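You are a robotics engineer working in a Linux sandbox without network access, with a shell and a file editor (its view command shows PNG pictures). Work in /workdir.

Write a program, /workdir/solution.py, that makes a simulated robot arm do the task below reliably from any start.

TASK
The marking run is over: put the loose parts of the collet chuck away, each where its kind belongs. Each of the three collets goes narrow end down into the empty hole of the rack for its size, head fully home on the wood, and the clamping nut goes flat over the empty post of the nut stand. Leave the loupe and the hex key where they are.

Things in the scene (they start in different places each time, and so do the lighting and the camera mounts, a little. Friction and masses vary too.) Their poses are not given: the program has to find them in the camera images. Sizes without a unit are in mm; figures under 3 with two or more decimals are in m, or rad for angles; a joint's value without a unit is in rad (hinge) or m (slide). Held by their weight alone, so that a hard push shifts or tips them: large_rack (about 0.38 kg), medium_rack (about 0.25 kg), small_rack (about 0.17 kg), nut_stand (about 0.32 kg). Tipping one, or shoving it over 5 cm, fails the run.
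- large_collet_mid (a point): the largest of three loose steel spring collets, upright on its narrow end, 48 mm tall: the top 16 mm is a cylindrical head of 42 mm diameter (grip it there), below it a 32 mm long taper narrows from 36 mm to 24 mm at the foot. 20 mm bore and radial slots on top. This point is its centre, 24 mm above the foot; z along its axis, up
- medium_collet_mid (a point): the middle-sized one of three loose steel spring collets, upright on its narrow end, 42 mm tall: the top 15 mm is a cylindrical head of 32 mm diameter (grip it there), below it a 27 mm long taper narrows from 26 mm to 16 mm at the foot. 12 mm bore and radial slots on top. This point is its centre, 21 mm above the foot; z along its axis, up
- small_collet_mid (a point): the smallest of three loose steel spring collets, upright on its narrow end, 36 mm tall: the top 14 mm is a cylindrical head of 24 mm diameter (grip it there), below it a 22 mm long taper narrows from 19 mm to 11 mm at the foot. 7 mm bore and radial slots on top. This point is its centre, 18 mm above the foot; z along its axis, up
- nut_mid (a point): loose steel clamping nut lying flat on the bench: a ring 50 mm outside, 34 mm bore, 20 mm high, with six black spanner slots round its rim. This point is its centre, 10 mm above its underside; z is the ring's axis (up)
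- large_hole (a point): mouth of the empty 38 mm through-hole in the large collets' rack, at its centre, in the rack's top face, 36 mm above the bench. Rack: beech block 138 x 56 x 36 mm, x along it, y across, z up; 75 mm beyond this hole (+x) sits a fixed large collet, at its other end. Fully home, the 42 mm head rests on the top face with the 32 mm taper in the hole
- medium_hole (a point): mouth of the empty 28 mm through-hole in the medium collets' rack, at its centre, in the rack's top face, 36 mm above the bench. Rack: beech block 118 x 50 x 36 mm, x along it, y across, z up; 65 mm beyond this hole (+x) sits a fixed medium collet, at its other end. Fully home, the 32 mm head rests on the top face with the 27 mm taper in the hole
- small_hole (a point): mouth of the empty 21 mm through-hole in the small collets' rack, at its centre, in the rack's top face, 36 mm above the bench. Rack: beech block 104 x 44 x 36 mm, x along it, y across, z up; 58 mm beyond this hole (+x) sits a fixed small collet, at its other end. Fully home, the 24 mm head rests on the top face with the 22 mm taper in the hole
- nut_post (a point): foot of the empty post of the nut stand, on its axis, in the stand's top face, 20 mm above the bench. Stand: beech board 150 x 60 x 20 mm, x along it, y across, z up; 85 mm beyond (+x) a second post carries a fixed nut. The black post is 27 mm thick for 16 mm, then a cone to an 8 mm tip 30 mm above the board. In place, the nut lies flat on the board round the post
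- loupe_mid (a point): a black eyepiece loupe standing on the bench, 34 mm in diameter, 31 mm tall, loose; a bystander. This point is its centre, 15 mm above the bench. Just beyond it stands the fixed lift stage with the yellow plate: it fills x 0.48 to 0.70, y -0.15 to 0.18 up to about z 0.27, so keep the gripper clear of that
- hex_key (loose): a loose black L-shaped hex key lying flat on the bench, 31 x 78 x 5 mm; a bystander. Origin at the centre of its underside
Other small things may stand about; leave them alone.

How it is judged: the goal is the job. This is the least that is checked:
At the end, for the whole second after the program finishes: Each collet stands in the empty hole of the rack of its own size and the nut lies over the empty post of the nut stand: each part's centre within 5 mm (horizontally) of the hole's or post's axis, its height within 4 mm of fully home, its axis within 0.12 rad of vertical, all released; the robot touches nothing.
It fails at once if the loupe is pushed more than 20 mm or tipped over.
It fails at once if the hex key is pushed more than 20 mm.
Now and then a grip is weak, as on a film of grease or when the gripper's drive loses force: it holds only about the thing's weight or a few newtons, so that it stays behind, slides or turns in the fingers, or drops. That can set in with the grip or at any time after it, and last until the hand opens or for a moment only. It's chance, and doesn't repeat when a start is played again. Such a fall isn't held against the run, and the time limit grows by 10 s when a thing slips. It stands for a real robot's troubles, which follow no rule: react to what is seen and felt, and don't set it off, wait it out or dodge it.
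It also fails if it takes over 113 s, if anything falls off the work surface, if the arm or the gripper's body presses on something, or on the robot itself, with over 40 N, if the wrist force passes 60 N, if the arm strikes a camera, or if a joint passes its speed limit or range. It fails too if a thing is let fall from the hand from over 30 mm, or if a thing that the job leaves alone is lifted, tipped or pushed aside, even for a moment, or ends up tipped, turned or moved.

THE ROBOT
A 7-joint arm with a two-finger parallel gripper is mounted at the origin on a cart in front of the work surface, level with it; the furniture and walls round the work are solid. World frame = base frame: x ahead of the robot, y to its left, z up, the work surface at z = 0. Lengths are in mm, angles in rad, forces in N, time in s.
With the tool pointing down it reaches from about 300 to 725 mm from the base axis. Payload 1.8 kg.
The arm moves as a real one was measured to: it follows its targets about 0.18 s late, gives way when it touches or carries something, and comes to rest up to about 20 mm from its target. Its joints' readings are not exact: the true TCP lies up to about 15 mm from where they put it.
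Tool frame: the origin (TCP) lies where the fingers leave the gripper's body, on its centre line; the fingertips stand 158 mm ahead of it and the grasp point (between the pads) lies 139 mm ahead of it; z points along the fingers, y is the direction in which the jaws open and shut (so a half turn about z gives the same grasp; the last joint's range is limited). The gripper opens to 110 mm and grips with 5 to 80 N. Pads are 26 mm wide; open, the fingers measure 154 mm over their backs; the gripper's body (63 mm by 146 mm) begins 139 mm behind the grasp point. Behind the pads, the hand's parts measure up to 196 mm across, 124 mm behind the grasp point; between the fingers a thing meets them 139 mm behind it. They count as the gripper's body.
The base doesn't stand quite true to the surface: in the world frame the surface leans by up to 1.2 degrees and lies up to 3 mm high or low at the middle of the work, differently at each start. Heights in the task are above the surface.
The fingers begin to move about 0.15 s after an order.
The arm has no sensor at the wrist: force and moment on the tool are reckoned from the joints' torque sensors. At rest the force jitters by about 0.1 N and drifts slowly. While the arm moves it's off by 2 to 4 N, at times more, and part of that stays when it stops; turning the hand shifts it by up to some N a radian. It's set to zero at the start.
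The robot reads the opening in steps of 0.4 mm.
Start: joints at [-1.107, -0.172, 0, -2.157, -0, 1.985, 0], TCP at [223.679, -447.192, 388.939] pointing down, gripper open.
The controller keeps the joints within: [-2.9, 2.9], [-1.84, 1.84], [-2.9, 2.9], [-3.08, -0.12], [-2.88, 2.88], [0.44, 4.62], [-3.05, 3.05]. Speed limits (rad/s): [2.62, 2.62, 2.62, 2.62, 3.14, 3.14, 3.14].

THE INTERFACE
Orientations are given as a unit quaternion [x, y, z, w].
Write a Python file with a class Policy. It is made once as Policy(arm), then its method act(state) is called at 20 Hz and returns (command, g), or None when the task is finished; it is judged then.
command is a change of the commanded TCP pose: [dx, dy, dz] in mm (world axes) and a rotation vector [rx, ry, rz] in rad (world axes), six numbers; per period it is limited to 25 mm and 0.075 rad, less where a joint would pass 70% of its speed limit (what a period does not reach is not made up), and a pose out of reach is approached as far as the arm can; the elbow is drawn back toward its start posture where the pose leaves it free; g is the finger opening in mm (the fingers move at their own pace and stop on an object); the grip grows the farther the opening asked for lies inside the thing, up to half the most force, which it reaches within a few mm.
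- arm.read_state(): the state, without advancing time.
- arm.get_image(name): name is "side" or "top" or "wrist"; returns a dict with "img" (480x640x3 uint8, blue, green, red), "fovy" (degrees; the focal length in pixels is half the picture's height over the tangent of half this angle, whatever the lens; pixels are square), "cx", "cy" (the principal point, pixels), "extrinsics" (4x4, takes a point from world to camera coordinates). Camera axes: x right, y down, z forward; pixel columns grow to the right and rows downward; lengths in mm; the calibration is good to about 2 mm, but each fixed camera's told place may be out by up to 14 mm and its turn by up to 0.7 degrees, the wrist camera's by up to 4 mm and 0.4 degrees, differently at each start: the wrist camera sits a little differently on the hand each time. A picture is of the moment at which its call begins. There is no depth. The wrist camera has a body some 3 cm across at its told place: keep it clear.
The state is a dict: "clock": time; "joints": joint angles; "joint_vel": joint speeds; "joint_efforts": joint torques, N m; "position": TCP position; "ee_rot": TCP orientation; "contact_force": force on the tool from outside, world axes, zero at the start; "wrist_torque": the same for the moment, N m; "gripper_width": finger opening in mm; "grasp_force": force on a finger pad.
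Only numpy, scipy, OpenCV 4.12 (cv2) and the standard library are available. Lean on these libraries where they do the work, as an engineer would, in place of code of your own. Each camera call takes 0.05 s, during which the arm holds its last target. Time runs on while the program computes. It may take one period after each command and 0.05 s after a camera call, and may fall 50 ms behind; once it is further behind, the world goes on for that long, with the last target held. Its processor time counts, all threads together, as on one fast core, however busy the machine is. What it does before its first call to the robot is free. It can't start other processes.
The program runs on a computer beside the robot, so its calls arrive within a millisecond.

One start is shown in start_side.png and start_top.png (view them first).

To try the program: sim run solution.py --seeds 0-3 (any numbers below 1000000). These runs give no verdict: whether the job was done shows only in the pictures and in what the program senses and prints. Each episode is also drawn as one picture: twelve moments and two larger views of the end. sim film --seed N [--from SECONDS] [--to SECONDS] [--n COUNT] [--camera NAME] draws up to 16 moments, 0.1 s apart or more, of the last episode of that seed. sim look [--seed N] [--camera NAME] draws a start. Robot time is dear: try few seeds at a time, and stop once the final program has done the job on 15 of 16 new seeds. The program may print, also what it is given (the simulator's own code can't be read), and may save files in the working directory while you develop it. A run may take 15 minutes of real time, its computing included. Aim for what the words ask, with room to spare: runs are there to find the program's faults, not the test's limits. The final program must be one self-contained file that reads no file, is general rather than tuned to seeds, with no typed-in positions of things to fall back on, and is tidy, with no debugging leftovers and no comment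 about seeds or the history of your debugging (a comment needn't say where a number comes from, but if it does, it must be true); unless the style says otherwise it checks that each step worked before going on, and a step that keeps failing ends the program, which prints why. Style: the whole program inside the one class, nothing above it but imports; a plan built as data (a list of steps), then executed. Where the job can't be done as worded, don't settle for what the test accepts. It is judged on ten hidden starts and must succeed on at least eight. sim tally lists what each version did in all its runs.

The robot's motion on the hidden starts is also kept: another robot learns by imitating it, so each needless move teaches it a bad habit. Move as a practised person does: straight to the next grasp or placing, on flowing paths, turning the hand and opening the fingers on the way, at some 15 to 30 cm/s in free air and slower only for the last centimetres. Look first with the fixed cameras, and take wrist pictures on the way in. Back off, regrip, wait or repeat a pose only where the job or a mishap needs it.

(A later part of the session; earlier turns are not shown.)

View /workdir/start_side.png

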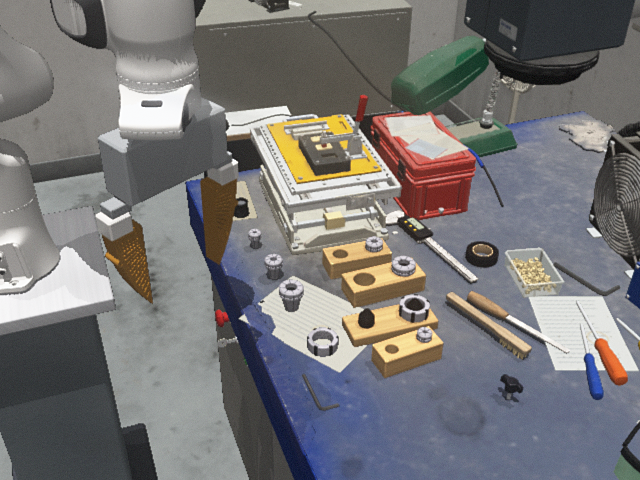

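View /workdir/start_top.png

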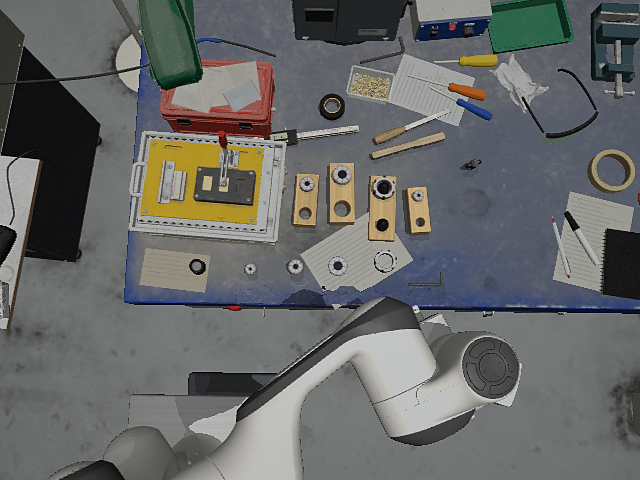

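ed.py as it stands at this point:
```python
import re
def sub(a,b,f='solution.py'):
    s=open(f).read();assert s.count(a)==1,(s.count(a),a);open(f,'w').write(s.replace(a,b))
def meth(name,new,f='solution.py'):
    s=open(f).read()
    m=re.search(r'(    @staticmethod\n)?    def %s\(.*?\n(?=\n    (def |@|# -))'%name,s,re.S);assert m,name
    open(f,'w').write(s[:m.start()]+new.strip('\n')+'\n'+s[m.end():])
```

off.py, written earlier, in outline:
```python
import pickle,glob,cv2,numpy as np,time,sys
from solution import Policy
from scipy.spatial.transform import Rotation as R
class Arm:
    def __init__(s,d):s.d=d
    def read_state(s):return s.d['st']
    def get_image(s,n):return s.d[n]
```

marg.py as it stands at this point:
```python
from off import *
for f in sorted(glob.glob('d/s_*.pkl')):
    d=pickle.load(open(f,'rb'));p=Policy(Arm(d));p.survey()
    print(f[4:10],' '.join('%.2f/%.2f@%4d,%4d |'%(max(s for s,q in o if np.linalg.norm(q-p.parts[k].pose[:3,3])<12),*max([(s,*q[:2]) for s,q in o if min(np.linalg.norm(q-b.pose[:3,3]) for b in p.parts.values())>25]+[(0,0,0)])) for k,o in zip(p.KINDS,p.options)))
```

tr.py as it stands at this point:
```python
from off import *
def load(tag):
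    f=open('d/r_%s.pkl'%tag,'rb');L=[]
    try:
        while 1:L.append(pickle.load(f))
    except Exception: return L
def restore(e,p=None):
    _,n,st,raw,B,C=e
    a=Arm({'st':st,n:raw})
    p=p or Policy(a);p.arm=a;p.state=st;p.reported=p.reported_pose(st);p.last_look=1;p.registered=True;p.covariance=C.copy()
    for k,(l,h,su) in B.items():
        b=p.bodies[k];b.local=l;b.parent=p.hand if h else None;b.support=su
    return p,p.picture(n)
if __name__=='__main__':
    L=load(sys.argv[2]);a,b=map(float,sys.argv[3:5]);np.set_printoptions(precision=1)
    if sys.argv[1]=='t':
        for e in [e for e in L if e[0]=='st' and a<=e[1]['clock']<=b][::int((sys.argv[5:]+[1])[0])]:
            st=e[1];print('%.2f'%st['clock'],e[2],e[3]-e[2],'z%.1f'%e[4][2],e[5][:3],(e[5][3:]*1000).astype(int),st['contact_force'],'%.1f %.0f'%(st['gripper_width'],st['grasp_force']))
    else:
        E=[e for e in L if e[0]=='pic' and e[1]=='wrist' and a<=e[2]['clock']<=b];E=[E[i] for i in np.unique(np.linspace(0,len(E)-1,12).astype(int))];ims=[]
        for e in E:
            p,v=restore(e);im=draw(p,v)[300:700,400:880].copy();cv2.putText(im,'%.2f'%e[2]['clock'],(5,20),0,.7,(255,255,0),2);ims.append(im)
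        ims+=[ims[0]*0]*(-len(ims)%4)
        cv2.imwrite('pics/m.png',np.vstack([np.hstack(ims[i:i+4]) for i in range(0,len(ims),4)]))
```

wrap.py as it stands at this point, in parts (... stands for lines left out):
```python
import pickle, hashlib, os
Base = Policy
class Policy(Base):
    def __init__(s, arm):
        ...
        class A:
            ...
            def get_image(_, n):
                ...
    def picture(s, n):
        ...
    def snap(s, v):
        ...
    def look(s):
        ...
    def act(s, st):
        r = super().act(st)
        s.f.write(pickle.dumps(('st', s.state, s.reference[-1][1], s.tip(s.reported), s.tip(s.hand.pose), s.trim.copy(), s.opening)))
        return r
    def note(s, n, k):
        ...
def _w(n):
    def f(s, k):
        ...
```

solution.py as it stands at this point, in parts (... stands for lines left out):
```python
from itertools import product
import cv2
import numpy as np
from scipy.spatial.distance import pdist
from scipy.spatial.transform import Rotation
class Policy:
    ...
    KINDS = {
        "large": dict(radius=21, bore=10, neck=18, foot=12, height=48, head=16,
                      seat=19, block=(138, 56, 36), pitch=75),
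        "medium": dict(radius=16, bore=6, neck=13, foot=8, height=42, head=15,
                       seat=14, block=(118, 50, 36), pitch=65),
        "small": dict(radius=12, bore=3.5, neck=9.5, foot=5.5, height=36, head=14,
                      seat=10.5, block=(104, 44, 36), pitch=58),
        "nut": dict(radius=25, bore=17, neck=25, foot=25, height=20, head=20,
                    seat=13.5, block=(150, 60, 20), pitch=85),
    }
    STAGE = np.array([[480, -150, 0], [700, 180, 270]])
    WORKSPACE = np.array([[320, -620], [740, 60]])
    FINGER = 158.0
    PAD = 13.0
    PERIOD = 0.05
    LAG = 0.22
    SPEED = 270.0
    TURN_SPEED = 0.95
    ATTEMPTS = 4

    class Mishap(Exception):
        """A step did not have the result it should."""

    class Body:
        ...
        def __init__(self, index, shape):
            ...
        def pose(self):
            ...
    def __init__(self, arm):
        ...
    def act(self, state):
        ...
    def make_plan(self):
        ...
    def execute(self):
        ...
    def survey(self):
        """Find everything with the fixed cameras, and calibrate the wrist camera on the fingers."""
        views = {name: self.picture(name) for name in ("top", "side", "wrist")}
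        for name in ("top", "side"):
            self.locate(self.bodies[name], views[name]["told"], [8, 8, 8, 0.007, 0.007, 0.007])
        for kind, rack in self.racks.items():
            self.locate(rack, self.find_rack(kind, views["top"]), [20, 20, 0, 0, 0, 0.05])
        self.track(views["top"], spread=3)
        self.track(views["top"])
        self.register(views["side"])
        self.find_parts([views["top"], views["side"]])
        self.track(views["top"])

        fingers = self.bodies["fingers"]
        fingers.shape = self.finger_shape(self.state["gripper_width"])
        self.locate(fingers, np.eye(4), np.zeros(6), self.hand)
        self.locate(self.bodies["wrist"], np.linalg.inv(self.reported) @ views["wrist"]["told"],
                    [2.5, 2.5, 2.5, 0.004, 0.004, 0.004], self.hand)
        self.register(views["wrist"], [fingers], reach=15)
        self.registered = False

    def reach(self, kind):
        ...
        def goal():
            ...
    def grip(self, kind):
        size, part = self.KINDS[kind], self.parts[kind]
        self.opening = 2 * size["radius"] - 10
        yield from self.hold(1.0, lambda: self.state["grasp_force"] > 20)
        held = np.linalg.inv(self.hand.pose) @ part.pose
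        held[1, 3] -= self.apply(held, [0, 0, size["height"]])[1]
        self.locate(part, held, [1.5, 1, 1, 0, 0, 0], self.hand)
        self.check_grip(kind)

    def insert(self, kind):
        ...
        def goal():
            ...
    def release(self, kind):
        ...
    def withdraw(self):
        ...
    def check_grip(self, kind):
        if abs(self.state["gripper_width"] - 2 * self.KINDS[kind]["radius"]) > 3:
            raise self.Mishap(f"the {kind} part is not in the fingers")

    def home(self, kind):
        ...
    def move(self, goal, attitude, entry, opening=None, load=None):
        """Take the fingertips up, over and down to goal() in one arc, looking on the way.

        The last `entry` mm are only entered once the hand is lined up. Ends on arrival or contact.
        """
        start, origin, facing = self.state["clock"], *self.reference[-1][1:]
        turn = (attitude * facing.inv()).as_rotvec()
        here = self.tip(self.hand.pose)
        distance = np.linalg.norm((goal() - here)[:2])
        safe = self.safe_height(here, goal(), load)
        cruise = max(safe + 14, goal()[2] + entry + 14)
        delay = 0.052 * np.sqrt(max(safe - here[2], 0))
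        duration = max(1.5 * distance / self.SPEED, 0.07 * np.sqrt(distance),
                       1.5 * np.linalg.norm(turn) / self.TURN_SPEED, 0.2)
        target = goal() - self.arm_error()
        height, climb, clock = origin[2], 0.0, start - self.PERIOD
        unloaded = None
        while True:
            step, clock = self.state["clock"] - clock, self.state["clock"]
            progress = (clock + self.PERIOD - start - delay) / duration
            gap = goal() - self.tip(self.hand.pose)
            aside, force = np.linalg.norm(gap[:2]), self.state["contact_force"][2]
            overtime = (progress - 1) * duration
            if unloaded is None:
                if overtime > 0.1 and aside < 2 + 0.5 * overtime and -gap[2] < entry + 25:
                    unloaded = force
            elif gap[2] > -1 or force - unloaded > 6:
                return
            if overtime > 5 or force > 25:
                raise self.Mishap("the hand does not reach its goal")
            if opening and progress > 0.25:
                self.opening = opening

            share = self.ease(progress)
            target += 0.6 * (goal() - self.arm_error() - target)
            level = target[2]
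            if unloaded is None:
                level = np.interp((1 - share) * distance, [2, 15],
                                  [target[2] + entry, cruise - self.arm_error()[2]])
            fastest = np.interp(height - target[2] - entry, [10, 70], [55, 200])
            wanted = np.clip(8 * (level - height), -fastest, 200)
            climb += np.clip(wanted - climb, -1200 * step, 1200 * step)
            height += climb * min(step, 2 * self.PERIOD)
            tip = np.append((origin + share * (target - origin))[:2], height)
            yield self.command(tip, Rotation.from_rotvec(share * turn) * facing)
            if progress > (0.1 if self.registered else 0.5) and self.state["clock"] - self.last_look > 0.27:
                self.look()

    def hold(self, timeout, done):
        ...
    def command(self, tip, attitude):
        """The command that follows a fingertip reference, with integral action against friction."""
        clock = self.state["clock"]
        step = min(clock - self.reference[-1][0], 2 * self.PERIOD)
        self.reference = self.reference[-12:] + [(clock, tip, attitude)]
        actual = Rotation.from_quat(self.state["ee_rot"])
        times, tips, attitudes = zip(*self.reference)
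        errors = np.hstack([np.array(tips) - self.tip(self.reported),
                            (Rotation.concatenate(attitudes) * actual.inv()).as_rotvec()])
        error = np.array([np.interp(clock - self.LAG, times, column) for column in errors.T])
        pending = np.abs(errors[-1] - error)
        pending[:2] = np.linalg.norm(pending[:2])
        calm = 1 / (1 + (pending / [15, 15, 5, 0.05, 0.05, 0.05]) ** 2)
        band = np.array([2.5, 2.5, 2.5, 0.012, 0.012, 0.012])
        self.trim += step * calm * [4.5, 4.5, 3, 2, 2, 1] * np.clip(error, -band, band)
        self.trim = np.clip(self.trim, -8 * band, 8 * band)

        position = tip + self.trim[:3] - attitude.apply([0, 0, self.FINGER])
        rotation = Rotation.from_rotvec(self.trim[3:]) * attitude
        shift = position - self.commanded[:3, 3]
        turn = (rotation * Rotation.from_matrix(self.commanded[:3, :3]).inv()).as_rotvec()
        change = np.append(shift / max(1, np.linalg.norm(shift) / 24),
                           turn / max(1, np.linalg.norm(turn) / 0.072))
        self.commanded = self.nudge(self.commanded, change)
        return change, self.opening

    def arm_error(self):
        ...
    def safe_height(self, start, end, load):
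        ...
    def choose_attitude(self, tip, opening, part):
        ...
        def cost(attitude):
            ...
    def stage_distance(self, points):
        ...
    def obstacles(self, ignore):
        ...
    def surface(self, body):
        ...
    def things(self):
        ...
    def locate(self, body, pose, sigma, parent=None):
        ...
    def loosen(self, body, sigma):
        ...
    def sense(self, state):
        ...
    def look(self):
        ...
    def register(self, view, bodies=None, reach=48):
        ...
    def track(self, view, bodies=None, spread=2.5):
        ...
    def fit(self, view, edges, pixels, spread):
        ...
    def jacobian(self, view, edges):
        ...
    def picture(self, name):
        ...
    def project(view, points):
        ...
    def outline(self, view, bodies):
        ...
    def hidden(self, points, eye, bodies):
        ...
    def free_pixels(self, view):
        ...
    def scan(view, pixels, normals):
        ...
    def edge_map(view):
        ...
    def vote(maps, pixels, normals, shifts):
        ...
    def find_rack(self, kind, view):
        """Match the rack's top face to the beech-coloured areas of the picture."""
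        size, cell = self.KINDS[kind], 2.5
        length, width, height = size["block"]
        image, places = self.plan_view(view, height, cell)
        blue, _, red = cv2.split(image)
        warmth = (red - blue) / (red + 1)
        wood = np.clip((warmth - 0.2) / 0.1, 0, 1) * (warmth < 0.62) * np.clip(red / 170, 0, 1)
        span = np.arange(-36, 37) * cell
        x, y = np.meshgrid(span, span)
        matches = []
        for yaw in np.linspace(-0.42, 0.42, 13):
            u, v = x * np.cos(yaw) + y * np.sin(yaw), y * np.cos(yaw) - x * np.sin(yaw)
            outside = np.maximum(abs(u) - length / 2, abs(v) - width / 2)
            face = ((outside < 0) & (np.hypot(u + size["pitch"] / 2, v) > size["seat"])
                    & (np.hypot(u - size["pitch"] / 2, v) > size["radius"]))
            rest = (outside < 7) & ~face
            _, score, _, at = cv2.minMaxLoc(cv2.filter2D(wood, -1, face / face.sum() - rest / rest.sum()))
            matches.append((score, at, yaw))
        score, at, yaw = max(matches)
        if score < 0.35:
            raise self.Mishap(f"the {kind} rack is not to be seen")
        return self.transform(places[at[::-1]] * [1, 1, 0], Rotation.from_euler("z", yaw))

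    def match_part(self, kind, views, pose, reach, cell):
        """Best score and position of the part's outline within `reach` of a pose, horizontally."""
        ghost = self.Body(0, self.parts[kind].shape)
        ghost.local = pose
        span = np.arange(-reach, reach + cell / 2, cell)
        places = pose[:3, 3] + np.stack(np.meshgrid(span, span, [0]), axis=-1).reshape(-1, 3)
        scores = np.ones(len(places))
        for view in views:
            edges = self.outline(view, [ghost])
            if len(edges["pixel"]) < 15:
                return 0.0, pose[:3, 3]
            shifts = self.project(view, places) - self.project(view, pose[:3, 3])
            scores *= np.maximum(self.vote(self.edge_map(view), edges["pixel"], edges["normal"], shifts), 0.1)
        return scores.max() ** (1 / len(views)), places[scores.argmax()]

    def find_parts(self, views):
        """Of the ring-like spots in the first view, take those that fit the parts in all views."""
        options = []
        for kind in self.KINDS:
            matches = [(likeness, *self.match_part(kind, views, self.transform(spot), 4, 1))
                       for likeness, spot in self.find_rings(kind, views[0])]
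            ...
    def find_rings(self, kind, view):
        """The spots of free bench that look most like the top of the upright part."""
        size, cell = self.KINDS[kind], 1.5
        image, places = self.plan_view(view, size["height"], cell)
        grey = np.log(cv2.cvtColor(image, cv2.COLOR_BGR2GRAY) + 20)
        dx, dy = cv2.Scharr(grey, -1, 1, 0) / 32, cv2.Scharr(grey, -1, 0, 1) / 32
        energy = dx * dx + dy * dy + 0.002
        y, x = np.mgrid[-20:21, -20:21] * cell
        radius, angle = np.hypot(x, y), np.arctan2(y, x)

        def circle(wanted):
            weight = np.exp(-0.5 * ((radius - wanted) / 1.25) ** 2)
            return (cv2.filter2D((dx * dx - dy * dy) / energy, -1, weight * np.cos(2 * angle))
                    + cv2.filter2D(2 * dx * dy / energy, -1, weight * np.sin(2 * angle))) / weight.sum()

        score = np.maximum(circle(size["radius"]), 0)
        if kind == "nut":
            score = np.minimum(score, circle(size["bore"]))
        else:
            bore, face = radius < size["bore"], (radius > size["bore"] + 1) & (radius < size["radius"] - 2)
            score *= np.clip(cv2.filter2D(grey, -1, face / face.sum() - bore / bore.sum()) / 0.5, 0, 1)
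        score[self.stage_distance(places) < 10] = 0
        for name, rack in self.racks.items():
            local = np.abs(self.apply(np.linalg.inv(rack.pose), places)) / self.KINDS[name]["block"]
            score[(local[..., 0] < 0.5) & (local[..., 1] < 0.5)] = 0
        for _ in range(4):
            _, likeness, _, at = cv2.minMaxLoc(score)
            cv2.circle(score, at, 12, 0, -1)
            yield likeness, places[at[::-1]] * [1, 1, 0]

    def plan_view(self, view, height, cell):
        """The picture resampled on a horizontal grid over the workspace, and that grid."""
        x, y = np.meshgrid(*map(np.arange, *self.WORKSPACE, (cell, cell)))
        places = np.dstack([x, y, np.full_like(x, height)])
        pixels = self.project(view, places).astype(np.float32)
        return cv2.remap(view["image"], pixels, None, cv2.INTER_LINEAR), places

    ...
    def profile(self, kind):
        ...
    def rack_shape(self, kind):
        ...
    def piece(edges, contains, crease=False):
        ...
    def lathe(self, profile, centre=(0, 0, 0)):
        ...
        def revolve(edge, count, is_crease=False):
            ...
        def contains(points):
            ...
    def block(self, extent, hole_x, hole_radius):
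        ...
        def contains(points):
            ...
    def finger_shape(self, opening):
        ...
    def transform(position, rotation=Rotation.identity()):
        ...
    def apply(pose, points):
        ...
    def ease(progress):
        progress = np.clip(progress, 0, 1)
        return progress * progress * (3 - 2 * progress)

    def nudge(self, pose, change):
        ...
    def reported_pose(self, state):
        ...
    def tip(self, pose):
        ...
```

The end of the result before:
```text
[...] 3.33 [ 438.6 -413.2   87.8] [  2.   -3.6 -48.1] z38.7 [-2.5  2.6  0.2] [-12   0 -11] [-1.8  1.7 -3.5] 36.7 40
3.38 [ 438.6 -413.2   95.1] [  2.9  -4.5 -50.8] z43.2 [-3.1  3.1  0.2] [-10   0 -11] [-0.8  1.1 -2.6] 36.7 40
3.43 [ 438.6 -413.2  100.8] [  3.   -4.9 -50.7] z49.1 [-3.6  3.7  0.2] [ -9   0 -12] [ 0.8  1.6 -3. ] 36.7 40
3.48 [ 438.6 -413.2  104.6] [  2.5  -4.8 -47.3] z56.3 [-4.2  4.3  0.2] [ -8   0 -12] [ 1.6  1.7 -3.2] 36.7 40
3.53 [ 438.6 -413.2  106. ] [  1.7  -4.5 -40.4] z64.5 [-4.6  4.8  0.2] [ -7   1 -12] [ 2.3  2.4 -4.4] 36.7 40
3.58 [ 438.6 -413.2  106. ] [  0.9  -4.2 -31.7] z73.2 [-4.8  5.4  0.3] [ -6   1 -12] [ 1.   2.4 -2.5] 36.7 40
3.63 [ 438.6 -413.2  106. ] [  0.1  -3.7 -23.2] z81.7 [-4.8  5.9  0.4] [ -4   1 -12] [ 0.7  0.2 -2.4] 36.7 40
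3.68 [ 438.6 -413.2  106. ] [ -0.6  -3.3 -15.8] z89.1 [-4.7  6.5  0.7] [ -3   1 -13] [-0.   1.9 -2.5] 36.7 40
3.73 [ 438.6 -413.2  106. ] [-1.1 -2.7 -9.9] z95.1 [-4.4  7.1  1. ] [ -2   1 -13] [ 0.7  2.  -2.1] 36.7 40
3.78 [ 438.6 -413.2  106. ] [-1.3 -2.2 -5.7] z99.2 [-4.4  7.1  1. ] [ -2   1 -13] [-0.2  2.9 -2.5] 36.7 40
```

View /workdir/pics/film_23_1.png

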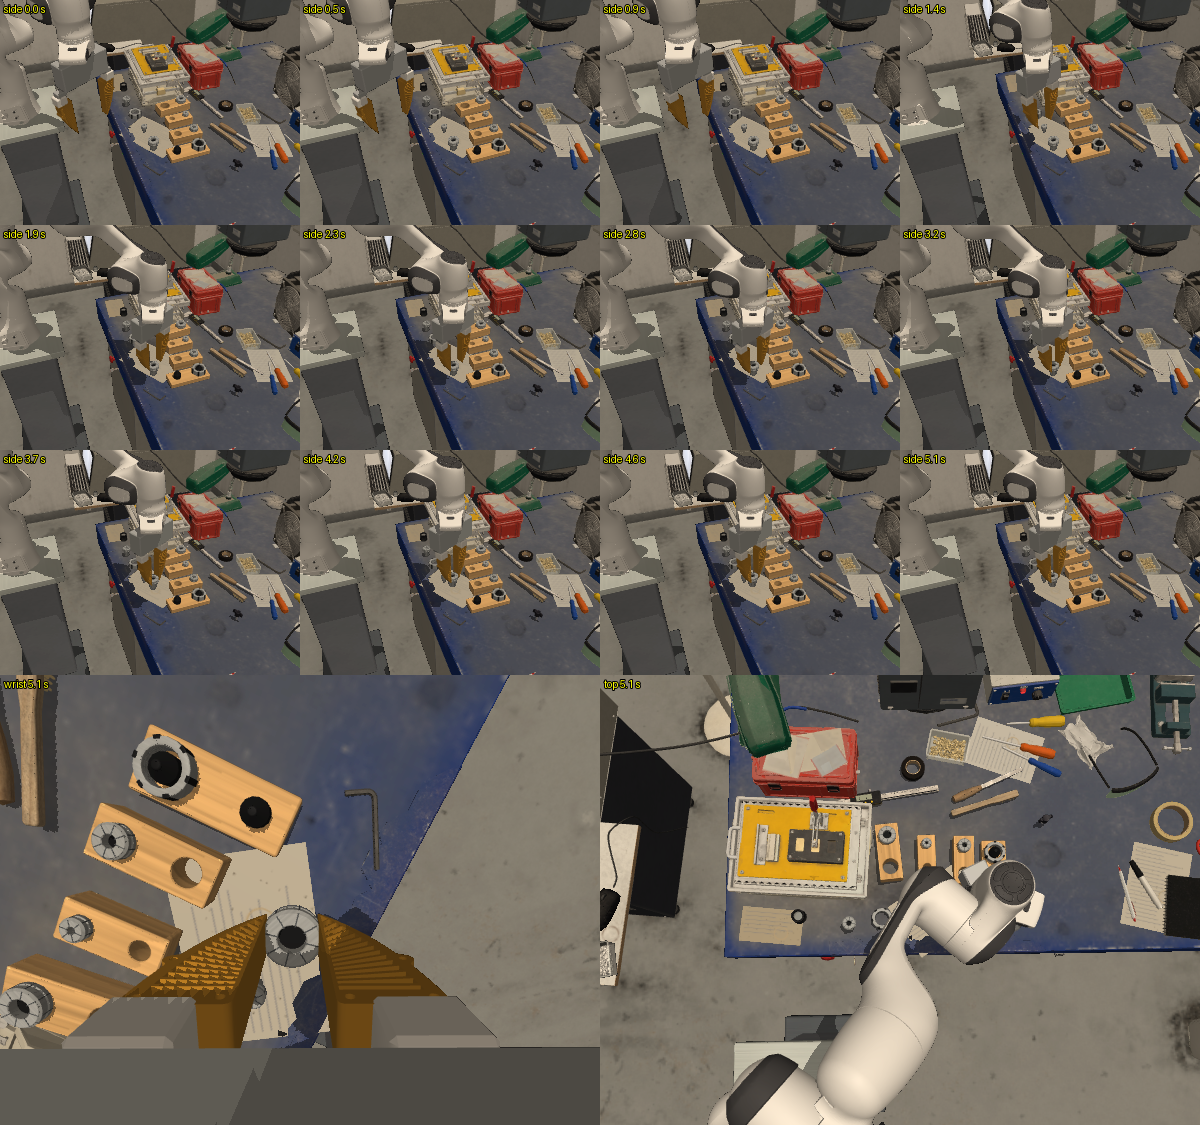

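```bash
cd /workdir; export OPENBLAS_NUM_THREADS=1; cat > e2.py <<'E'
from ed import *
sub('''        matches = []
        for yaw in np.linspace(-0.42, 0.42, 13):
''','''        yaws, scores = np.linspace(-0.42, 0.42, 13), []
        for yaw in yaws:
''')
s=open('solution.py').read()
a=s.index('            _, score, _, at = cv2.minMaxLoc(cv2.filter2D(wood');b=s.index('\n    def match_part')
s=s[:a]+'''            scores.append(cv2.filter2D(wood, -1, face / face.sum() - rest / rest.sum()))
        scores = np.dstack(scores)
        return [(score, self.transform(places[at] * [1, 1, 0], Rotation.from_euler("z", yaws[scores[at].argmax()])))
                for score, at in self.peaks(scores.max(axis=2), 40 / cell)]

    @staticmethod
    def peaks(score, spacing):
        for _ in range(4):
            _, value, _, at = cv2.minMaxLoc(score)
            cv2.circle(score, at, int(spacing), 0, -1)
            yield value, at[::-1]

    def assign(self, options, noun):
        """From each kind's (score, pose) options, the best set in which no two share a place."""
        apart = (choice for choice in product(*options) if pdist([pose[:2, 3] for _, pose in choice]).min() > 30)
        best = max(apart, key=lambda choice: sum(score for score, _ in choice))
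        for kind, (score, pose) in zip(self.KINDS, best):
            if score < 0.2:
                raise self.Mishap(f"the {kind} {noun} is not to be seen")
            yield kind, pose
'''+s[b:]
a=s.index('        for _ in range(4):\n            _, likeness');b=s.index('\n    def plan_view')
s=s[:a]+'''        score[places[..., 0] > max(self.home(name)[0] for name in self.KINDS)] = 0
        return [(value, places[at] * [1, 1, 0]) for value, at in self.peaks(score, 18 / cell)]
'''+s[b:]
open('solution.py','w').write(s)
meth('find_parts','''
    def find_part(self, kind, views):
        """Score the ring-like spots of the first view by how well the part fits there in all views."""
        matches = [(likeness, *self.match_part(kind, views, self.transform(spot), 4, 1))
                   for likeness, spot in self.find_rings(kind, views[0])]
        return [(np.sqrt(likeness * score), self.transform(place)) for likeness, score, place in matches]
''')
sub('''            score = np.minimum(score, circle(size["bore"]))
        else:
            bore, face = radius < size["bore"], (radius > size["bore"] + 1) & (radius < size["radius"] - 2)
            score *= np.clip(cv2.filter2D(grey, -1, face / face.sum() - bore / bore.sum()) / 0.5, 0, 1)
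''','''            score = np.minimum(score, circle(size["bore"])) * (contrast > -0.35)
        else:
            score *= np.clip(contrast / 0.5, 0, 1)
''')
sub('''        score = np.maximum(circle(size["radius"]), 0)
''','''        bore, face = radius < size["bore"], (radius > size["bore"] + 1) & (radius < size["radius"] - 2)
        contrast = cv2.filter2D(grey, -1, face / face.sum() - bore / bore.sum())
        score = np.maximum(circle(size["radius"]), 0)
''')
sub('''        for kind, rack in self.racks.items():
            self.locate(rack, self.find_rack(kind, views["top"]), [20, 20, 0, 0, 0, 0.05])
''','''        for kind, pose in self.assign([self.find_rack(kind, views["top"]) for kind in self.KINDS], "rack"):
            self.locate(self.racks[kind], pose, [20, 20, 0, 0, 0, 0.05])
''')
sub('''        self.find_parts([views["top"], views["side"]])
''','''        options = [self.find_part(kind, [views["top"], views["side"]]) for kind in self.KINDS]
        for kind, pose in self.assign(options, "part"):
            self.locate(self.parts[kind], pose, [20, 20, 0, 0, 0, 0])
''')
sub("        self.registered = False\n","        self.registered = False\n        self.sense(self.arm.read_state())\n")
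sub('''abs(self.state["gripper_width"] - 2 * self.KINDS[kind]["radius"]) > 3''','''not -8 < self.state["gripper_width"] - 2 * self.KINDS[kind]["radius"] < 2''')
sub('2 * size["radius"] - 10','2 * size["radius"] - 14')
sub('''        pending = np.abs(errors[-1] - error)
        pending[:2] = np.linalg.norm(pending[:2])
        calm = 1 / (1 + (pending / [15, 15, 5, 0.05, 0.05, 0.05]) ** 2)
''','''        recent = np.linalg.norm(errors[-1, :3] - errors[-8:][0, :3])
        calm = 1 / (1 + (recent / np.array([25, 25, 8, 25, 25, 25])) ** 2)
''')
sub("[4.5, 4.5, 3, 2, 2, 1]","[3, 3, 3, 1.5, 1.5, 0.5]")
sub("position = tip + self.trim[:3] -","position = tip + self.trim[:3] + [0.6, 0.6, 0] * np.clip(error[:3], -6, 6) -")
sub("return progress * progress * (3 - 2 * progress)","return progress ** 3 * (10 - 15 * progress + 6 * progress ** 2)")
sub('''max(1.5 * distance / self.SPEED, 0.07 * np.sqrt(distance),
                       1.5 *''','''max(1.875 * distance / self.SPEED, 0.08 * np.sqrt(distance),
                       1.875 *''')
sub("SPEED = 270.0","SPEED = 290.0");sub("TURN_SPEED = 0.95","TURN_SPEED = 1.15")
sub("[10, 70], [55, 200]","[10, 110], [50, 170]")
sub("s.trim.copy(), s.opening)","s.trim.copy(), s.opening, s.commanded)",'wrap.py')
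E
python3 e2.py; cat > marg.py <<'E'
from off import *
class P(Policy):
    def assign(s,options,noun):
        r=list(super().assign(options,noun))
        for (k,pose),o in zip(r,options):
            others=[q for _,q in r] if noun=='part' else [pose]
            print('%.2f/%.2f'%([a for a,q in o if q is pose][0],max([a for a,q in o if min(np.linalg.norm((q-b)[:2,3]) for b in others)>25]+[0])),end=' ')
        print('|',end=' ');return r
for f in sys.argv[1:] or sorted(glob.glob('d/s_*.pkl')):
    d=pickle.load(open(f,'rb'));p=P(Arm(d));p.survey();print(f[4:10])
E
python3 marg.py;  cat solution.py wrap.py > dev.py; time sim run dev.py --seeds 0-2
```

```text
0.80/0.53 0.78/0.61 0.75/0.40 0.79/0.71 | 0.56/0.21 0.69/0.00 0.43/0.00 0.55/0.28 | 024674
0.79/0.54 0.78/0.59 0.80/0.42 0.81/0.75 | 0.47/0.20 0.63/0.17 0.42/0.14 0.62/0.19 | 2c486a
0.82/0.59 0.83/0.58 0.80/0.45 0.82/0.69 | 0.62/0.22 0.44/0.23 0.37/0.00 0.60/0.28 | 2fdd98
0.79/0.59 0.80/0.58 0.82/0.48 0.83/0.68 | 0.53/0.23 0.47/0.25 0.60/0.00 0.56/0.28 | 3538ac
0.79/0.54 0.78/0.61 0.72/0.44 0.83/0.72 | 0.44/0.20 0.74/0.16 0.41/0.16 0.57/0.30 | 36ffc8
0.79/0.55 0.79/0.60 0.77/0.45 0.79/0.76 | 0.65/0.23 0.38/0.26 0.61/0.15 0.47/0.26 | 3aa67f
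0.81/0.58 0.81/0.57 0.83/0.45 0.79/0.71 | 0.76/0.17 0.68/0.19 0.39/0.09 0.48/0.29 | 4394d8
0.76/0.54 0.76/0.59 0.74/0.40 0.79/0.72 | 0.65/0.25 0.73/0.26 0.38/0.22 0.50/0.32 | 46d753
0.80/0.56 0.83/0.58 0.78/0.44 0.79/0.71 | 0.49/0.12 0.73/0.00 0.38/0.00 0.60/0.21 | 752991
0.76/0.53 0.75/0.61 0.79/0.40 0.78/0.68 | 0.52/0.24 0.49/0.19 0.66/0.00 0.60/0.35 | 7c1eff
0.78/0.56 0.80/0.58 0.78/0.47 0.79/0.75 | 0.71/0.13 0.43/0.00 0.39/0.00 0.59/0.16 | 84a2f0
0.82/0.56 0.81/0.59 0.81/0.48 0.82/0.73 | 0.50/0.19 0.44/0.00 0.73/0.00 0.64/0.23 | 86e274
0.78/0.55 0.78/0.61 0.76/0.41 0.77/0.77 | 0.50/0.16 0.65/0.19 0.58/0.14 0.49/0.21 | 9db802
0.82/0.55 0.82/0.61 0.80/0.45 0.79/0.72 | 0.62/0.27 0.51/0.28 0.55/0.13 0.46/0.36 | 9f5544
0.82/0.56 0.78/0.62 0.77/0.43 0.82/0.76 | 0.75/0.21 0.58/0.18 0.44/0.13 0.43/0.23 | a7ffdc
0.80/0.56 0.75/0.60 0.73/0.39 0.76/0.74 | 0.44/0.26 0.40/0.00 0.68/0.00 0.61/0.39 | b0f4e8
0.82/0.56 0.78/0.60 0.77/0.41 0.82/0.74 | 0.62/0.18 0.54/0.13 0.63/0.12 0.41/0.29 | be4cfc
0.77/0.53 0.81/0.60 0.80/0.46 0.76/0.73 | 0.73/0.21 0.62/0.19 0.38/0.17 0.38/0.24 | f26c62
seed 0: ran (15.31 s, 0.56 s of it while the program computed)
  peaks (forces smoothed over 0.04 s; joint_speed as a share of its limit): {'wrist_N': 9.0, 'joint_speed': 0.46}
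  printed:
    tag 36ffc8
      3.5 reach   small  inhand [ -0.9  -0.7 -10.7] home  sup 0.84 w 40.1 g 0 F [-1.9  0.6 -0. ] err [ 1.6  2.1 -0.7] q7 0.42
      3.7 grip    small  inhand [ -0.5   0.  -11.5] home  sup 0.84 w 20.0 g 40 F [-2.   0.7 -0.2] err [ 1.6  2.1 -0.7] q7 0.42
      8.2 insert  small  inhand [ -0.5   0.  -11.6] home [-0.3 -0.   1. ] sup 0.76 w 20.0 g 43 F [-0.6  2.3  5.1] err [ 2.7  1.9 -0.8] q7 0.43
      8.5 release small  inhand [ -0.7   3.9 -11.2] home [-0.7 -0.1  0.3] sup 0.80 w 35.2 g 4 F [-0.2  1.9  6.7] err [ 2.4  2.6 -0.9] q7 0.43
     10.7 reach   large  inhand [ -2.2   0.3 -14.1] home  sup 0.87 w 57.8 g 0 F [-0.1  0.3  0.7] err [-0.4  3.3 -2.7] q7 0.56
     11.0 grip    large  inhand [  0.    0.  -20.6] home  sup 0.87 w 38.6 g 40 F [-1.2  2.   1.9] err [-0.4  3.4 -2.7] q7 0.56
     13.2 insert  large  inhand [  0.1   0.1 -21. ] home [-3.   1.9  6.5] sup 0.83 w 38.6 g 49 F [-1.5  0.7 11.8] err [ 0.2  4.3 -3.4] q7 0.63
       MISHAP the large part does not go home
    Giving up: the large part does not go home.
seed 1: stopped at 23.42 s: the program stopped with an error, or used up its computing time (23.42 s, 0.37 s of it while the program computed)
  peaks (forces smoothed over 0.04 s; joint_speed as a share of its limit): {'wrist_N': 7.81, 'joint_speed': 0.51}
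  printed:
    Traceback (most recent call last):
      File "/workdir/dev.py", line 762, in act
        s.f.write(pickle.dumps(('st', s.state, s.reference[-1][1], s.tip(s.reported), s.tip(s.hand.pose), s.trim.copy(), s.opening, s.commanded)))
        ~~~~~~~~~^^^^^^^^^^^^^^^^^^^^^^^^^^^^^^^^^^^^^^^^^^^^^^^^^^^^^^^^^^^^^^^^^^^^^^^^^^^^^^^^^^^^^^^^^^^^^^^^^^^^^^^^^^^^^^^^^^^^^^^^^^^^^^^^^
    OSError: [Errno 27] File too large
    tag 024674
      3.3 reach   large  inhand [ -1.5  -0.2 -12.1] home  sup 0.94 w 57.8 g 0 F [0.4 1.2 0. ] err [ 3.2  8.8 -1. ] q7 0.40
      3.5 grip    large  inhand [ -1.5   0.  -12.6] home  sup 0.94 w 38.6 g 40 F [0.6 1.8 0.9] err [ 3.2  8.8 -1. ] q7 0.40
      6.8 insert  large  inhand [ -0.9  -0.2 -13.9] home [-0.8 -0.6  0.4] sup 0.95 w 38.6 g 41 F [-1.3  2.7  7. ] err [-0.7 10.7  0. ] q7 0.93
      7.1 release large  inhand [ -2.    0.9 -13.8] home [-0.1 -1.3  0.7] sup 0.85 w 52.9 g 0 F [0.3 0.7 0.2] err [-0.7 11.4  0. ] q7 0.93
      9.9 reach   small  inhand [ -0.    0.1 -10.5] home  sup 0.98 w 40.1 g 0 F [-1.3  0.3  1. ] err [ 0.8  9.9 -1.7] q7 0.70
     10.1 grip    small  inhand [ -0.    0.  -11.5] home  sup 0.98 w 20.0 g 40 F [-1.4  0.2  1. ] err [ 0.8  9.9 -1.7] q7 0.69
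     12.5 insert  small  inhand [ -0.2  -0.1 -11.2] home [-3.7  2.9 -0.4] sup 0.63 w 20.0 g 41 F [-3.1  1.3  8.3] err [ 1.5 11.2 -0.5] q7 0.80
     12.8 release small  inhand [-1.5  0.4 -9.7] home [-1.6  1.4 -0.9] sup 0.82 w 35.2 g 0 F [-2.   1.   2.5] err [ 2.9 10.4 -0.3] q7 0.81
     14.9 reach   nut    inhand [ -2.3  -0.4 -14. ] home  sup 0.67 w 66.2 g 0 F [-2.8  1.6  0.2] err [-0.2  8.4 -1.4] q7 1.17
     15.2 grip    nut    inhand [ -1.6   0.  -15.3] home  sup 0.67 w 46.5 g 40 F [-2.8 -0.8  1. ] err [-0.2  8.4 -1.3] q7 1.17
     20.7 insert  nut    inhand [ -2.   -0.  -15.4] home [ 1.9 -1.3  0.4] sup 0.87 w 46.5 g 40 F [-3.3 -1.   4.6] err [ 5.9  9.7 -2.1] q7 0.88
     21.0 release nut    inhand [ -3.    0.9 -16.4] home [ 1.9 -0.9 -1.1] sup 0.81 w 61.2 g 5 F [-1.3  0.3  8.4] err [ 5.1 10.1 -2. ] q7 0.88
seed 2: stopped at 23.81 s: the program stopped with an error, or used up its computing time (23.81 s, 0.36 s of it while the program computed)
  peaks (forces smoothed over 0.04 s; joint_speed as a share of its limit): {'wrist_N': 6.71, 'joint_speed': 0.53}
  printed:
    Traceback (most recent call last):
      File "/workdir/dev.py", line 762, in act
        s.f.write(pickle.dumps(('st', s.state, s.reference[-1][1], s.tip(s.reported), s.tip(s.hand.pose), s.trim.copy(), s.opening, s.commanded)))
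        ~~~~~~~~~^^^^^^^^^^^^^^^^^^^^^^^^^^^^^^^^^^^^^^^^^^^^^^^^^^^^^^^^^^^^^^^^^^^^^^^^^^^^^^^^^^^^^^^^^^^^^^^^^^^^^^^^^^^^^^^^^^^^^^^^^^^^^^^^^
    OSError: [Errno 27] File too large
    tag b0f4e8
      3.2 reach   medium inhand [ -1.2  -0.7 -11.4] home  sup 0.97 w 48.0 g 0 F [ 0.6 -1.7  0.2] err [2.3 2.5 2.5] q7 0.41
      3.5 grip    medium inhand [ -0.8  -0.  -12.5] home  sup 0.97 w 28.4 g 40 F [ 2.1 -2.1  1.5] err [2.3 2.5 2.5] q7 0.42
      5.8 insert  medium inhand [ -0.6  -0.1 -13. ] home [-2.9  1.4  0.2] sup 0.95 w 28.4 g 45 F [-1.5 -0.2  8.8] err [3.  3.4 1.1] q7 0.51
      6.1 release medium inhand [ -1.2  -1.  -11.9] home [-1.6  0.4 -0.4] sup 0.97 w 43.1 g 1 F [-0.7  0.2  2.5] err [4.3 3.  1. ] q7 0.51
      8.4 reach   large  inhand [ -1.1   0.5 -12.5] home  sup 0.95 w 57.8 g 0 F [ 0.5 -0.8 -0.2] err [2.3 2.1 1.5] q7 0.51
      8.7 grip    large  inhand [ -1.    0.  -12.9] home  sup 0.95 w 38.6 g 40 F [ 0.5 -2.2  0.7] err [2.3 2.1 1.5] q7 0.51
     11.3 insert  large  inhand [ -0.6  -0.  -14.3] home [-1.7  1.   1. ] sup 0.96 w 38.6 g 42 F [-2.   1.  14.7] err [3.1 3.6 0.2] q7 0.62
     11.6 release large  inhand [ -1.   -0.6 -14.3] home [-1.2 -0.2  1.2] sup 0.87 w 52.9 g 0 F [-0.6 -1.5  1.5] err [3.7 3.5 0.1] q7 0.62
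     14.3 reach   small  inhand [ -1.3   1.2 -10.2] home  sup 0.92 w 40.1 g 0 F [ 0.6 -0.7 -1.2] err [0.5 1.7 2.3] q7 1.05
     14.6 grip    small  inhand [ -1.3  -0.  -10.9] home  sup 0.92 w 20.0 g 40 F [ 0.5 -0.8 -0.5] err [0.5 1.7 2.3] q7 1.05
     17.7 insert  small  inhand [ -1.2   0.1 -11. ] home [-0.9  2.4 -0.7] sup 0.79 w 20.0 g 43 F [-1.2 -1.3  3.7] err [6.4 2.9 1.5] q7 0.77
     18.0 release small  inhand [  0.1   0.3 -11.3] home [-0.6  0.8  0.2] sup 0.98 w 35.2 g 1 F [-1.4 -1.4  0.7] err [6.  2.8 1.7] q7 0.77
     21.5 reach   nut    inhand [  0.2   0.2 -14.5] home  sup 0.70 w 66.2 g 0 F [-2.5 -1.1 -0.5] err [-0.6  3.2 -0.8] q7 2.62
     21.7 grip    nut    inhand [  0.1   0.  -15.9] home  sup 0.70 w 46.9 g 40 F [-2.3 -1.3  0.3] err [-0.6  3.2 -0.8] q7 2.62
seed 0 drawn, picture: /workdir/pics/film_26_0.png
seed 1 drawn, picture: /workdir/pics/film_26_1.png
seed 2 drawn, picture: /workdir/pics/film_26_2.png
3 run

real	2m17.376s
user	0m0.048s
sys	0m0.000s
```

```bash
cd /workdir; export OPENBLAS_NUM_THREADS=1; python3 tr.py t 36ffc8 3.7 13.3 2; which gcc cc g++; python3 -c "import numba"; df -h /workdir | tail -1
```

```text
3.71 [ 442.2 -406.9   28.7] [ 0.8 -0.1 -3.5] z24.5 [ 2.6 -4.1 -0.2] [-12   1  -6] [-2.   0.7 -0.2] 20.0 40
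3.81 [ 442.2 -406.9   43.7] [  0.8  -0.2 -18.5] z24.5 [ 2.4 -4.  -0. ] [-12   0  -6] [-1.9  0.8  0.1] 20.0 40
3.91 [ 442.2 -406.9   63.7] [  1.   -0.9 -38.1] z24.9 [ 2.3 -4.   0. ] [-12   0  -6] [-1.9  0.9 -2.1] 20.0 40
4.01 [ 442.3 -406.9   74.7] [  2.9  -3.9 -44.6] z29.3 [ 2.2 -3.8  0. ] [-12   0  -6] [-1.6  1.6 -2.8] 20.0 40
4.16 [ 448.5 -412.5   79.8] [ -0.8  -2.4 -30.2] z48.6 [ 1.9 -3.6  0.1] [-11   1  -6] [-0.1  1.4 -1.5] 20.0 40
4.26 [ 460.5 -423.1   80.2] [-12.5   7.6 -16.2] z63.1 [ 1.7 -3.3  0.1] [-11   1  -7] [ 1.3 -0.7 -1.2] 20.0 40
4.36 [ 477.6 -438.3   80.4] [-28.5  21.8  -6.2] z73.2 [ 1.5 -3.2  0.1] [-10   2  -7] [-2.5  0.6 -3.3] 20.0 40
4.51 [ 505.3 -463.5   80.4] [-46.6  38.7   3.4] z82.9 [ 1.6 -3.2  0.1] [-10   2  -7] [-1.4  0.1 -0. ] 20.0 40
4.61 [ 519.7 -476.6   80.3] [-49.1  41.9   6.9] z86.1 [ 1.7 -3.2  0.1] [-10   2  -7] [-3.9  2.5 -1.5] 20.0 40
4.76 [ 529.5 -486.    72.4] [-32.3  27.6  17.4] z88.6 [ 1.8 -3.3  0.1] [-9  2 -7] [ 0.9 -0.3 -2.2] 20.0 40
4.86 [ 529.9 -486.8   68.9] [-16.5  12.4  17.6] z85.0 [ 1.9 -3.4  0.1] [-9  2 -7] [ 0.2 -1.5 -1. ] 20.0 40
4.96 [ 529.9 -486.9   67.7] [-6.5  2.3 10.2] z76.3 [ 2.2 -3.6  0.1] [-8  3 -7] [-1.  -0.1 -2.2] 20.0 40
5.11 [ 529.8 -486.8   67.2] [-0.6 -2.9 -3.4] z62.1 [ 2.6 -2.8  0.2] [-7  5 -8] [-1.2 -0.4 -1.9] 20.0 40
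5.21 [ 529.8 -486.8   64.7] [ 0.1 -1.8 -5.2] z57.8 [ 2.6 -2.2  0.7] [-5  6 -8] [-2.4 -0.7 -1. ] 20.0 40
5.36 [ 529.8 -486.7   57.2] [ 0.9 -0.8  2.4] z58.1 [ 2.4 -1.9  1.2] [-3  8 -9] [-1.2 -0.  -0.6] 20.0 40
5.46 [ 529.9 -486.6   52.2] [ 0.7 -0.9  7.3] z58.0 [ 2.2 -1.7  1.4] [ -1   9 -10] [-1.1 -0.4 -0.7] 20.0 40
5.56 [ 529.9 -486.6   47.2] [-0.1 -1.3 11.5] z57.2 [ 2.1 -1.5  1.4] [  0  10 -10] [-0.9 -0.2 -0.6] 20.0 40
5.71 [ 530.  -486.6   40.9] [-2.3 -0.8 13. ] z52.5 [ 2.6 -1.3  1.3] [  1  10 -11] [ 0.3 -1.  -1.4] 20.0 40
5.81 [ 530.  -486.6   39.7] [-3.5  0.6  9.6] z47.8 [ 3.1 -1.3  1.2] [  2   9 -11] [-0.9  1.4 -1.5] 20.0 40
5.96 [ 529.1 -486.1   39. ] [-3.8  3.1  3.1] z40.8 [ 4.  -2.1  0.9] [  3   7 -12] [ 0.4 -1.  -1.1] 20.0 40
6.06 [ 528.6 -485.9   38.9] [-3.3  3.1  1.6] z39.2 [ 4.7 -2.8  0.7] [  3   6 -12] [-0.8  1.5  0.9] 20.0 41
6.16 [ 528.5 -485.8   38.9] [-2.9  2.3  2.2] z39.7 [ 5.5 -3.6  0.2] [  4   4 -13] [-0.1  1.7 -2.2] 20.0 40
6.31 [ 527.7 -485.    38.7] [-2.1  1.3  2. ] z39.7 [ 6.6 -4.6 -0.5] [  5   1 -13] [-0.1  1.6 -1.1] 20.0 41
6.41 [ 527.5 -484.9   38.6] [-2.   1.2  2.1] z39.7 [ 7.3 -5.2 -1. ] [  5   0 -14] [ 0.2  1.3 -0.7] 20.0 41
6.56 [ 527.4 -484.7   38.5] [-1.9  1.   2.1] z39.6 [ 8.3 -5.8 -1.9] [  5  -1 -14] [-0.1  1.2 -0.2] 20.0 41
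6.66 [ 527.4 -484.5   38.5] [-1.8  0.9  2.1] z39.6 [ 8.9 -6.2 -2.5] [  5  -3 -14] [-0.1  1.5  0.1] 20.0 41
6.76 [ 527.3 -484.5   38.5] [-1.8  0.9  2.1] z39.6 [ 9.5 -6.5 -3.1] [  5  -4 -14] [-0.5  1.7  0.5] 20.0 41
6.91 [ 527.3 -484.4   38.4] [-1.6  0.7  2. ] z39.5 [10.3 -6.9 -4. ] [  5  -6 -14] [-0.9  2.1  1.1] 20.0 41
7.01 [ 527.3 -484.3   38.4] [-1.3  0.6  2. ] z39.5 [10.7 -7.1 -4.5] [  5  -7 -14] [-1.3  1.7  1.1] 20.0 42
7.16 [ 527.7 -484.4   38.4] [-1.2  0.5  2. ] z39.5 [11.1 -7.4 -5.4] [  5  -8 -14] [-1.6  2.   2.1] 20.0 42
7.26 [ 527.9 -484.4   38.4] [-1.1  0.4  2. ] z39.5 [11.3 -7.5 -6. ] [  5  -9 -14] [-1.3  2.2  1.7] 20.0 42
7.36 [ 527.9 -484.4   38.4] [-0.9  0.4  2. ] z39.4 [11.5 -7.6 -6.6] [  4 -10 -14] [-1.4  1.8  2.2] 20.0 42
7.51 [ 528.5 -484.5   38.3] [-1.1  0.4  2. ] z39.5 [11.7 -7.7 -7.4] [  4 -11 -14] [-0.8  1.8  2.6] 20.0 42
7.61 [ 528.6 -484.5   38.3] [-0.8  0.2  2. ] z39.4 [11.8 -7.8 -8. ] [  4 -12 -14] [-0.7  2.   2.8] 20.0 42
7.76 [ 529.3 -484.7   38.2] [-0.7  0.1  2. ] z39.5 [11.8 -7.8 -8.8] [  3 -12 -14] [-0.2  2.5  3.1] 20.0 43
7.86 [ 529.7 -484.8   38.2] [-0.8  0.1  2. ] z39.5 [11.8 -7.7 -9.4] [  3 -13 -14] [-0.1  2.3  3.5] 20.0 43
7.96 [ 529.8 -484.8   38.2] [-0.5  0.   2. ] z39.4 [ 11.7  -7.7 -10. ] [  3 -13 -14] [-0.5  2.2  3.7] 20.0 43
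8.11 [ 530.7 -485.1   38.2] [-1.   0.1  2. ] z39.4 [ 11.8  -7.6 -10.8] [  4 -13 -14] [-0.1  2.6  4.5] 20.0 43
8.21 [ 530.8 -485.2   38.2] [-0.8  0.1  1.9] z39.3 [ 11.8  -7.6 -11.1] [  4 -13 -13] [-0.6  2.3  5.1] 20.0 43
8.31 [ 530.8 -485.2   38.2] [-0.3 -0.2  1.9] z39.3 [ 11.8  -7.6 -11.1] [  4 -13 -13] [-1.4  2.   5.9] 20.0 43
8.41 [ 530.8 -485.2   38.2] [ 1.1 -0.2  2. ] z39.4 [ 11.8  -7.6 -11.1] [  4 -13 -13] [-0.   2.2  5. ] 28.4 3
8.56 [ 530.8 -485.2   47.2] [ 4.3  0.6 -7. ] z39.3 [ 10.7  -7.8 -11.3] [  4 -11 -13] [-0.8  2.   6. ] 35.5 3
8.66 [ 530.8 -485.1   60.8] [  4.4   0.4 -20.5] z39.4 [ 10.2  -7.9 -11.3] [  4 -11 -13] [-0.3  2.5  5.2] 35.9 3
8.76 [ 530.2 -483.8   65.3] [  5.3  -2.  -24.1] z40.3 [  9.9  -7.9 -11.3] [  4 -10 -13] [ 0.8  1.4 -1.2] 35.9 0
8.91 [ 525.6 -473.3   67.7] [ 10.5 -16.1 -23.6] z43.1 [  9.4  -7.4 -11.2] [  5  -9 -13] [ 0.1  0.5 -0.8] 35.9 0
9.01 [ 519.3 -458.9   67.9] [ 17.5 -31.1 -21.5] z45.4 [  9.1  -7.1 -11.2] [  6  -8 -13] [-1.5 -0.9 -0.6] 35.9 0
9.11 [ 510.7 -439.1   68. ] [ 25.4 -47.2 -19.7] z47.2 [  8.9  -6.9 -11.1] [  6  -8 -13] [-0.5 -2.3 -1.6] 35.9 0
9.26 [ 494.6 -402.2   68. ] [ 34.8 -65.  -19.2] z47.8 [  8.8  -6.8 -11.1] [  6  -8 -13] [-0.5 -0.3  0.9] 53.7 0
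9.36 [ 483.2 -375.9   67.9] [ 41.  -74.5 -18.8] z48.3 [  8.8  -6.8 -11.1] [  6  -8 -13] [ 2.5  0.1 -1.4] 57.5 0
9.51 [ 467.7 -339.9   69.2] [ 44.6 -75.1 -20.7] z46.0 [  8.7  -6.7 -11.1] [  6  -8 -13] [ 2.4 -2.8 -1.7] 57.8 2
9.61 [ 459.6 -320.9   69.3] [ 43.5 -67.7 -19.4] z47.6 [  8.7  -6.7 -11.1] [  6  -8 -13] [-0.4 -0.9 -0.7] 57.8 0
9.71 [ 453.9 -307.5   67.6] [ 37.3 -54.6 -16.6] z48.9 [  8.6  -6.6 -11.1] [  6  -8 -13] [-0.9 -0.5 -1.4] 57.8 0
9.86 [ 450.1 -298.6   59.8] [ 23.4 -28.2  -7.3] z50.1 [  8.5  -6.5 -11.1] [  6  -8 -13] [-1.3  2.2  0.1] 57.8 0
9.96 [ 449.7 -297.7   56.9] [ 14.9 -14.4  -4.4] z50.3 [  8.3  -6.3 -11.1] [  6  -8 -13] [-1.3 -1.   0.5] 57.8 0
10.11 [ 450.2 -297.7   55.8] [ 5.2 -4.  -8.1] z44.8 [  7.7  -5.7 -10.9] [  5  -9 -14] [-1.   2.6  1.2] 57.8 0
10.21 [ 450.5 -297.8   55.8] [  1.9  -2.  -12. ] z41.0 [  7.1  -5.2 -10.7] [  5 -10 -14] [-0.5  0.6 -1.2] 57.8 0
10.31 [ 450.5 -297.8   50.8] [ 1.2 -1.4 -8.3] z39.6 [  6.6  -4.8 -10.2] [  4 -12 -14] [ 0.2 -0.4 -0.8] 57.8 0
10.46 [ 450.7 -297.5   43.3] [ 2.3 -2.5 -0.6] z40.0 [ 5.8 -4.  -9.9] [  3 -13 -15] [ 0.2  0.6 -0.9] 57.8 0
10.56 [ 450.7 -297.5   39.7] [ 2.7 -2.8  2.2] z39.2 [ 5.3 -3.5 -9.7] [  3 -13 -15] [-0.2  0.8 -0.1] 57.8 0
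10.71 [ 450.7 -297.5   38.9] [ 1.4 -1.7 -2.3] z33.9 [ 5.  -3.2 -9.6] [  3 -13 -15] [-0.1  0.3  0.7] 57.8 0
10.81 [ 450.7 -297.5   38.9] [-0.1 -0.6 -6.3] z29.9 [ 5.  -3.2 -9.6] [  3 -13 -15] [-0.9  0.6  0.5] 57.8 0
10.91 [ 450.7 -297.5   38.9] [-0.8 -0.1 -8.5] z27.7 [ 5.  -3.2 -9.6] [  3 -13 -15] [-0.7  1.1  0.3] 48.8 0
11.01 [ 450.7 -297.5   47.9] [ -0.6  -0.2 -17.8] z27.5 [ 5.3 -3.2 -9.1] [  3 -13 -16] [-0.8  1.6  0.9] 38.6 40
11.11 [ 450.7 -297.5   66.9] [ -0.5  -0.2 -36.7] z27.5 [ 5.4 -3.1 -8.9] [  3 -13 -16] [-1.   1.3 -0.4] 38.6 40
11.21 [ 450.7 -297.5   78.6] [  0.3  -0.9 -47.4] z28.5 [ 5.4 -3.1 -8.9] [  3 -13 -16] [-1.3  1.2 -4.3] 38.6 40
11.31 [ 451.7 -297.5   82.8] [  2.1  -2.8 -45.4] z34.6 [ 5.2 -2.9 -8.8] [  3 -13 -16] [-1.4  0.7 -4.9] 38.6 40
11.46 [ 466.  -298.3   84.9] [ -9.5  -3.9 -30.6] z51.6 [ 4.9 -2.5 -8.8] [  4 -12 -16] [ 0.5 -0.2 -3.4] 38.6 40
11.56 [ 485.7 -299.4   85.1] [-28.2  -2.5 -21.6] z60.8 [ 4.6 -2.3 -8.7] [  4 -12 -17] [-1.4  1.2 -2.3] 38.6 40
11.71 [ 522.6 -301.7   85.4] [-55.7   2.5 -13.5] z68.9 [ 4.6 -2.2 -8.7] [  5 -11 -17] [-0.9  0.3 -3.2] 38.6 40
11.81 [ 544.8 -303.2   85.5] [-63.1   5.7  -9.2] z73.1 [ 4.7 -2.2 -8.7] [  5 -11 -17] [-1.6  0.9 -3.4] 38.6 40
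11.91 [ 560.1 -304.1   82.5] [-57.2   7.1  -2.8] z76.4 [ 4.7 -2.3 -8.7] [  5 -11 -17] [-0.8  1.5 -2.7] 38.6 40
12.06 [ 567.6 -305.1   75.1] [-24.4   5.6   6. ] z77.5 [ 4.8 -2.4 -8.7] [  5 -11 -17] [ 1.   1.5 -2.2] 38.6 40
12.16 [ 567.6 -305.2   73. ] [-5.7  3.6  2.6] z71.9 [ 4.9 -2.6 -8.7] [  6 -10 -17] [ 0.7  0.8 -1.9] 38.6 40
12.31 [ 567.6 -305.3   71.8] [  4.3   1.5 -10. ] z58.4 [ 4.3 -3.  -8.5] [  6  -9 -17] [-0.3  1.4 -2.8] 38.6 40
12.41 [ 567.6 -305.3   71.6] [  2.8   1.7 -16.4] z51.9 [ 3.7 -3.4 -8.2] [  6  -7 -17] [-2.2  0.8 -3.9] 38.6 40
12.51 [ 567.6 -305.3   71.5] [  1.9   1.5 -17.8] z50.4 [ 3.1 -3.8 -7.5] [  5  -5 -16] [-0.3  1.  -2.4] 38.6 40
12.66 [ 567.7 -305.1   64. ] [ 2.   0.1 -9.7] z51.0 [ 2.2 -4.  -6.9] [  5  -3 -16] [ 0.2  1.  -2.6] 38.6 40
12.76 [ 567.7 -305.1   59. ] [ 1.9 -0.4 -4.6] z51.0 [ 1.7 -4.  -6.6] [  4  -1 -16] [-0.1  1.7 -2.5] 38.6 40
12.91 [ 567.7 -305.1   51.5] [ 1.2 -0.5  1.5] z49.7 [ 1.3 -3.9 -6.5] [  4   0 -16] [ 0.1  0.7 -1.7] 38.6 40
13.01 [ 567.7 -305.1   46.5] [0.1 0.  3.7] z46.9 [ 1.2 -3.8 -6.4] [  3   1 -16] [ 1.   0.2 -1.2] 38.6 40
13.11 [ 567.7 -305.1   41.5] [-1.7  0.9  4.4] z42.6 [ 1.5 -4.  -6.3] [  3   1 -16] [ 0.2  0.8 -1.5] 38.6 40
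13.26 [ 567.7 -305.1   44. ] [-2.9  1.4 -2.7] z37.9 [ 2.3 -4.5 -6. ] [  1   1 -16] [-2.  -0.3  4.9] 38.6 44
/dev/vda        252G  2.7G   79G   4% /
which: no gcc in (/usr/local/sbin:/usr/local/bin:/usr/sbin:/usr/bin:/sbin:/bin)
which: no cc in (/usr/local/sbin:/usr/local/bin:/usr/sbin:/usr/bin:/sbin:/bin)
which: no g++ in (/usr/local/sbin:/usr/local/bin:/usr/sbin:/usr/bin:/sbin:/bin)
Traceback (most recent call last):
  File "<string>", line 1, in <module>
    import numba
ModuleNotFoundError: No module named 'numba'
```

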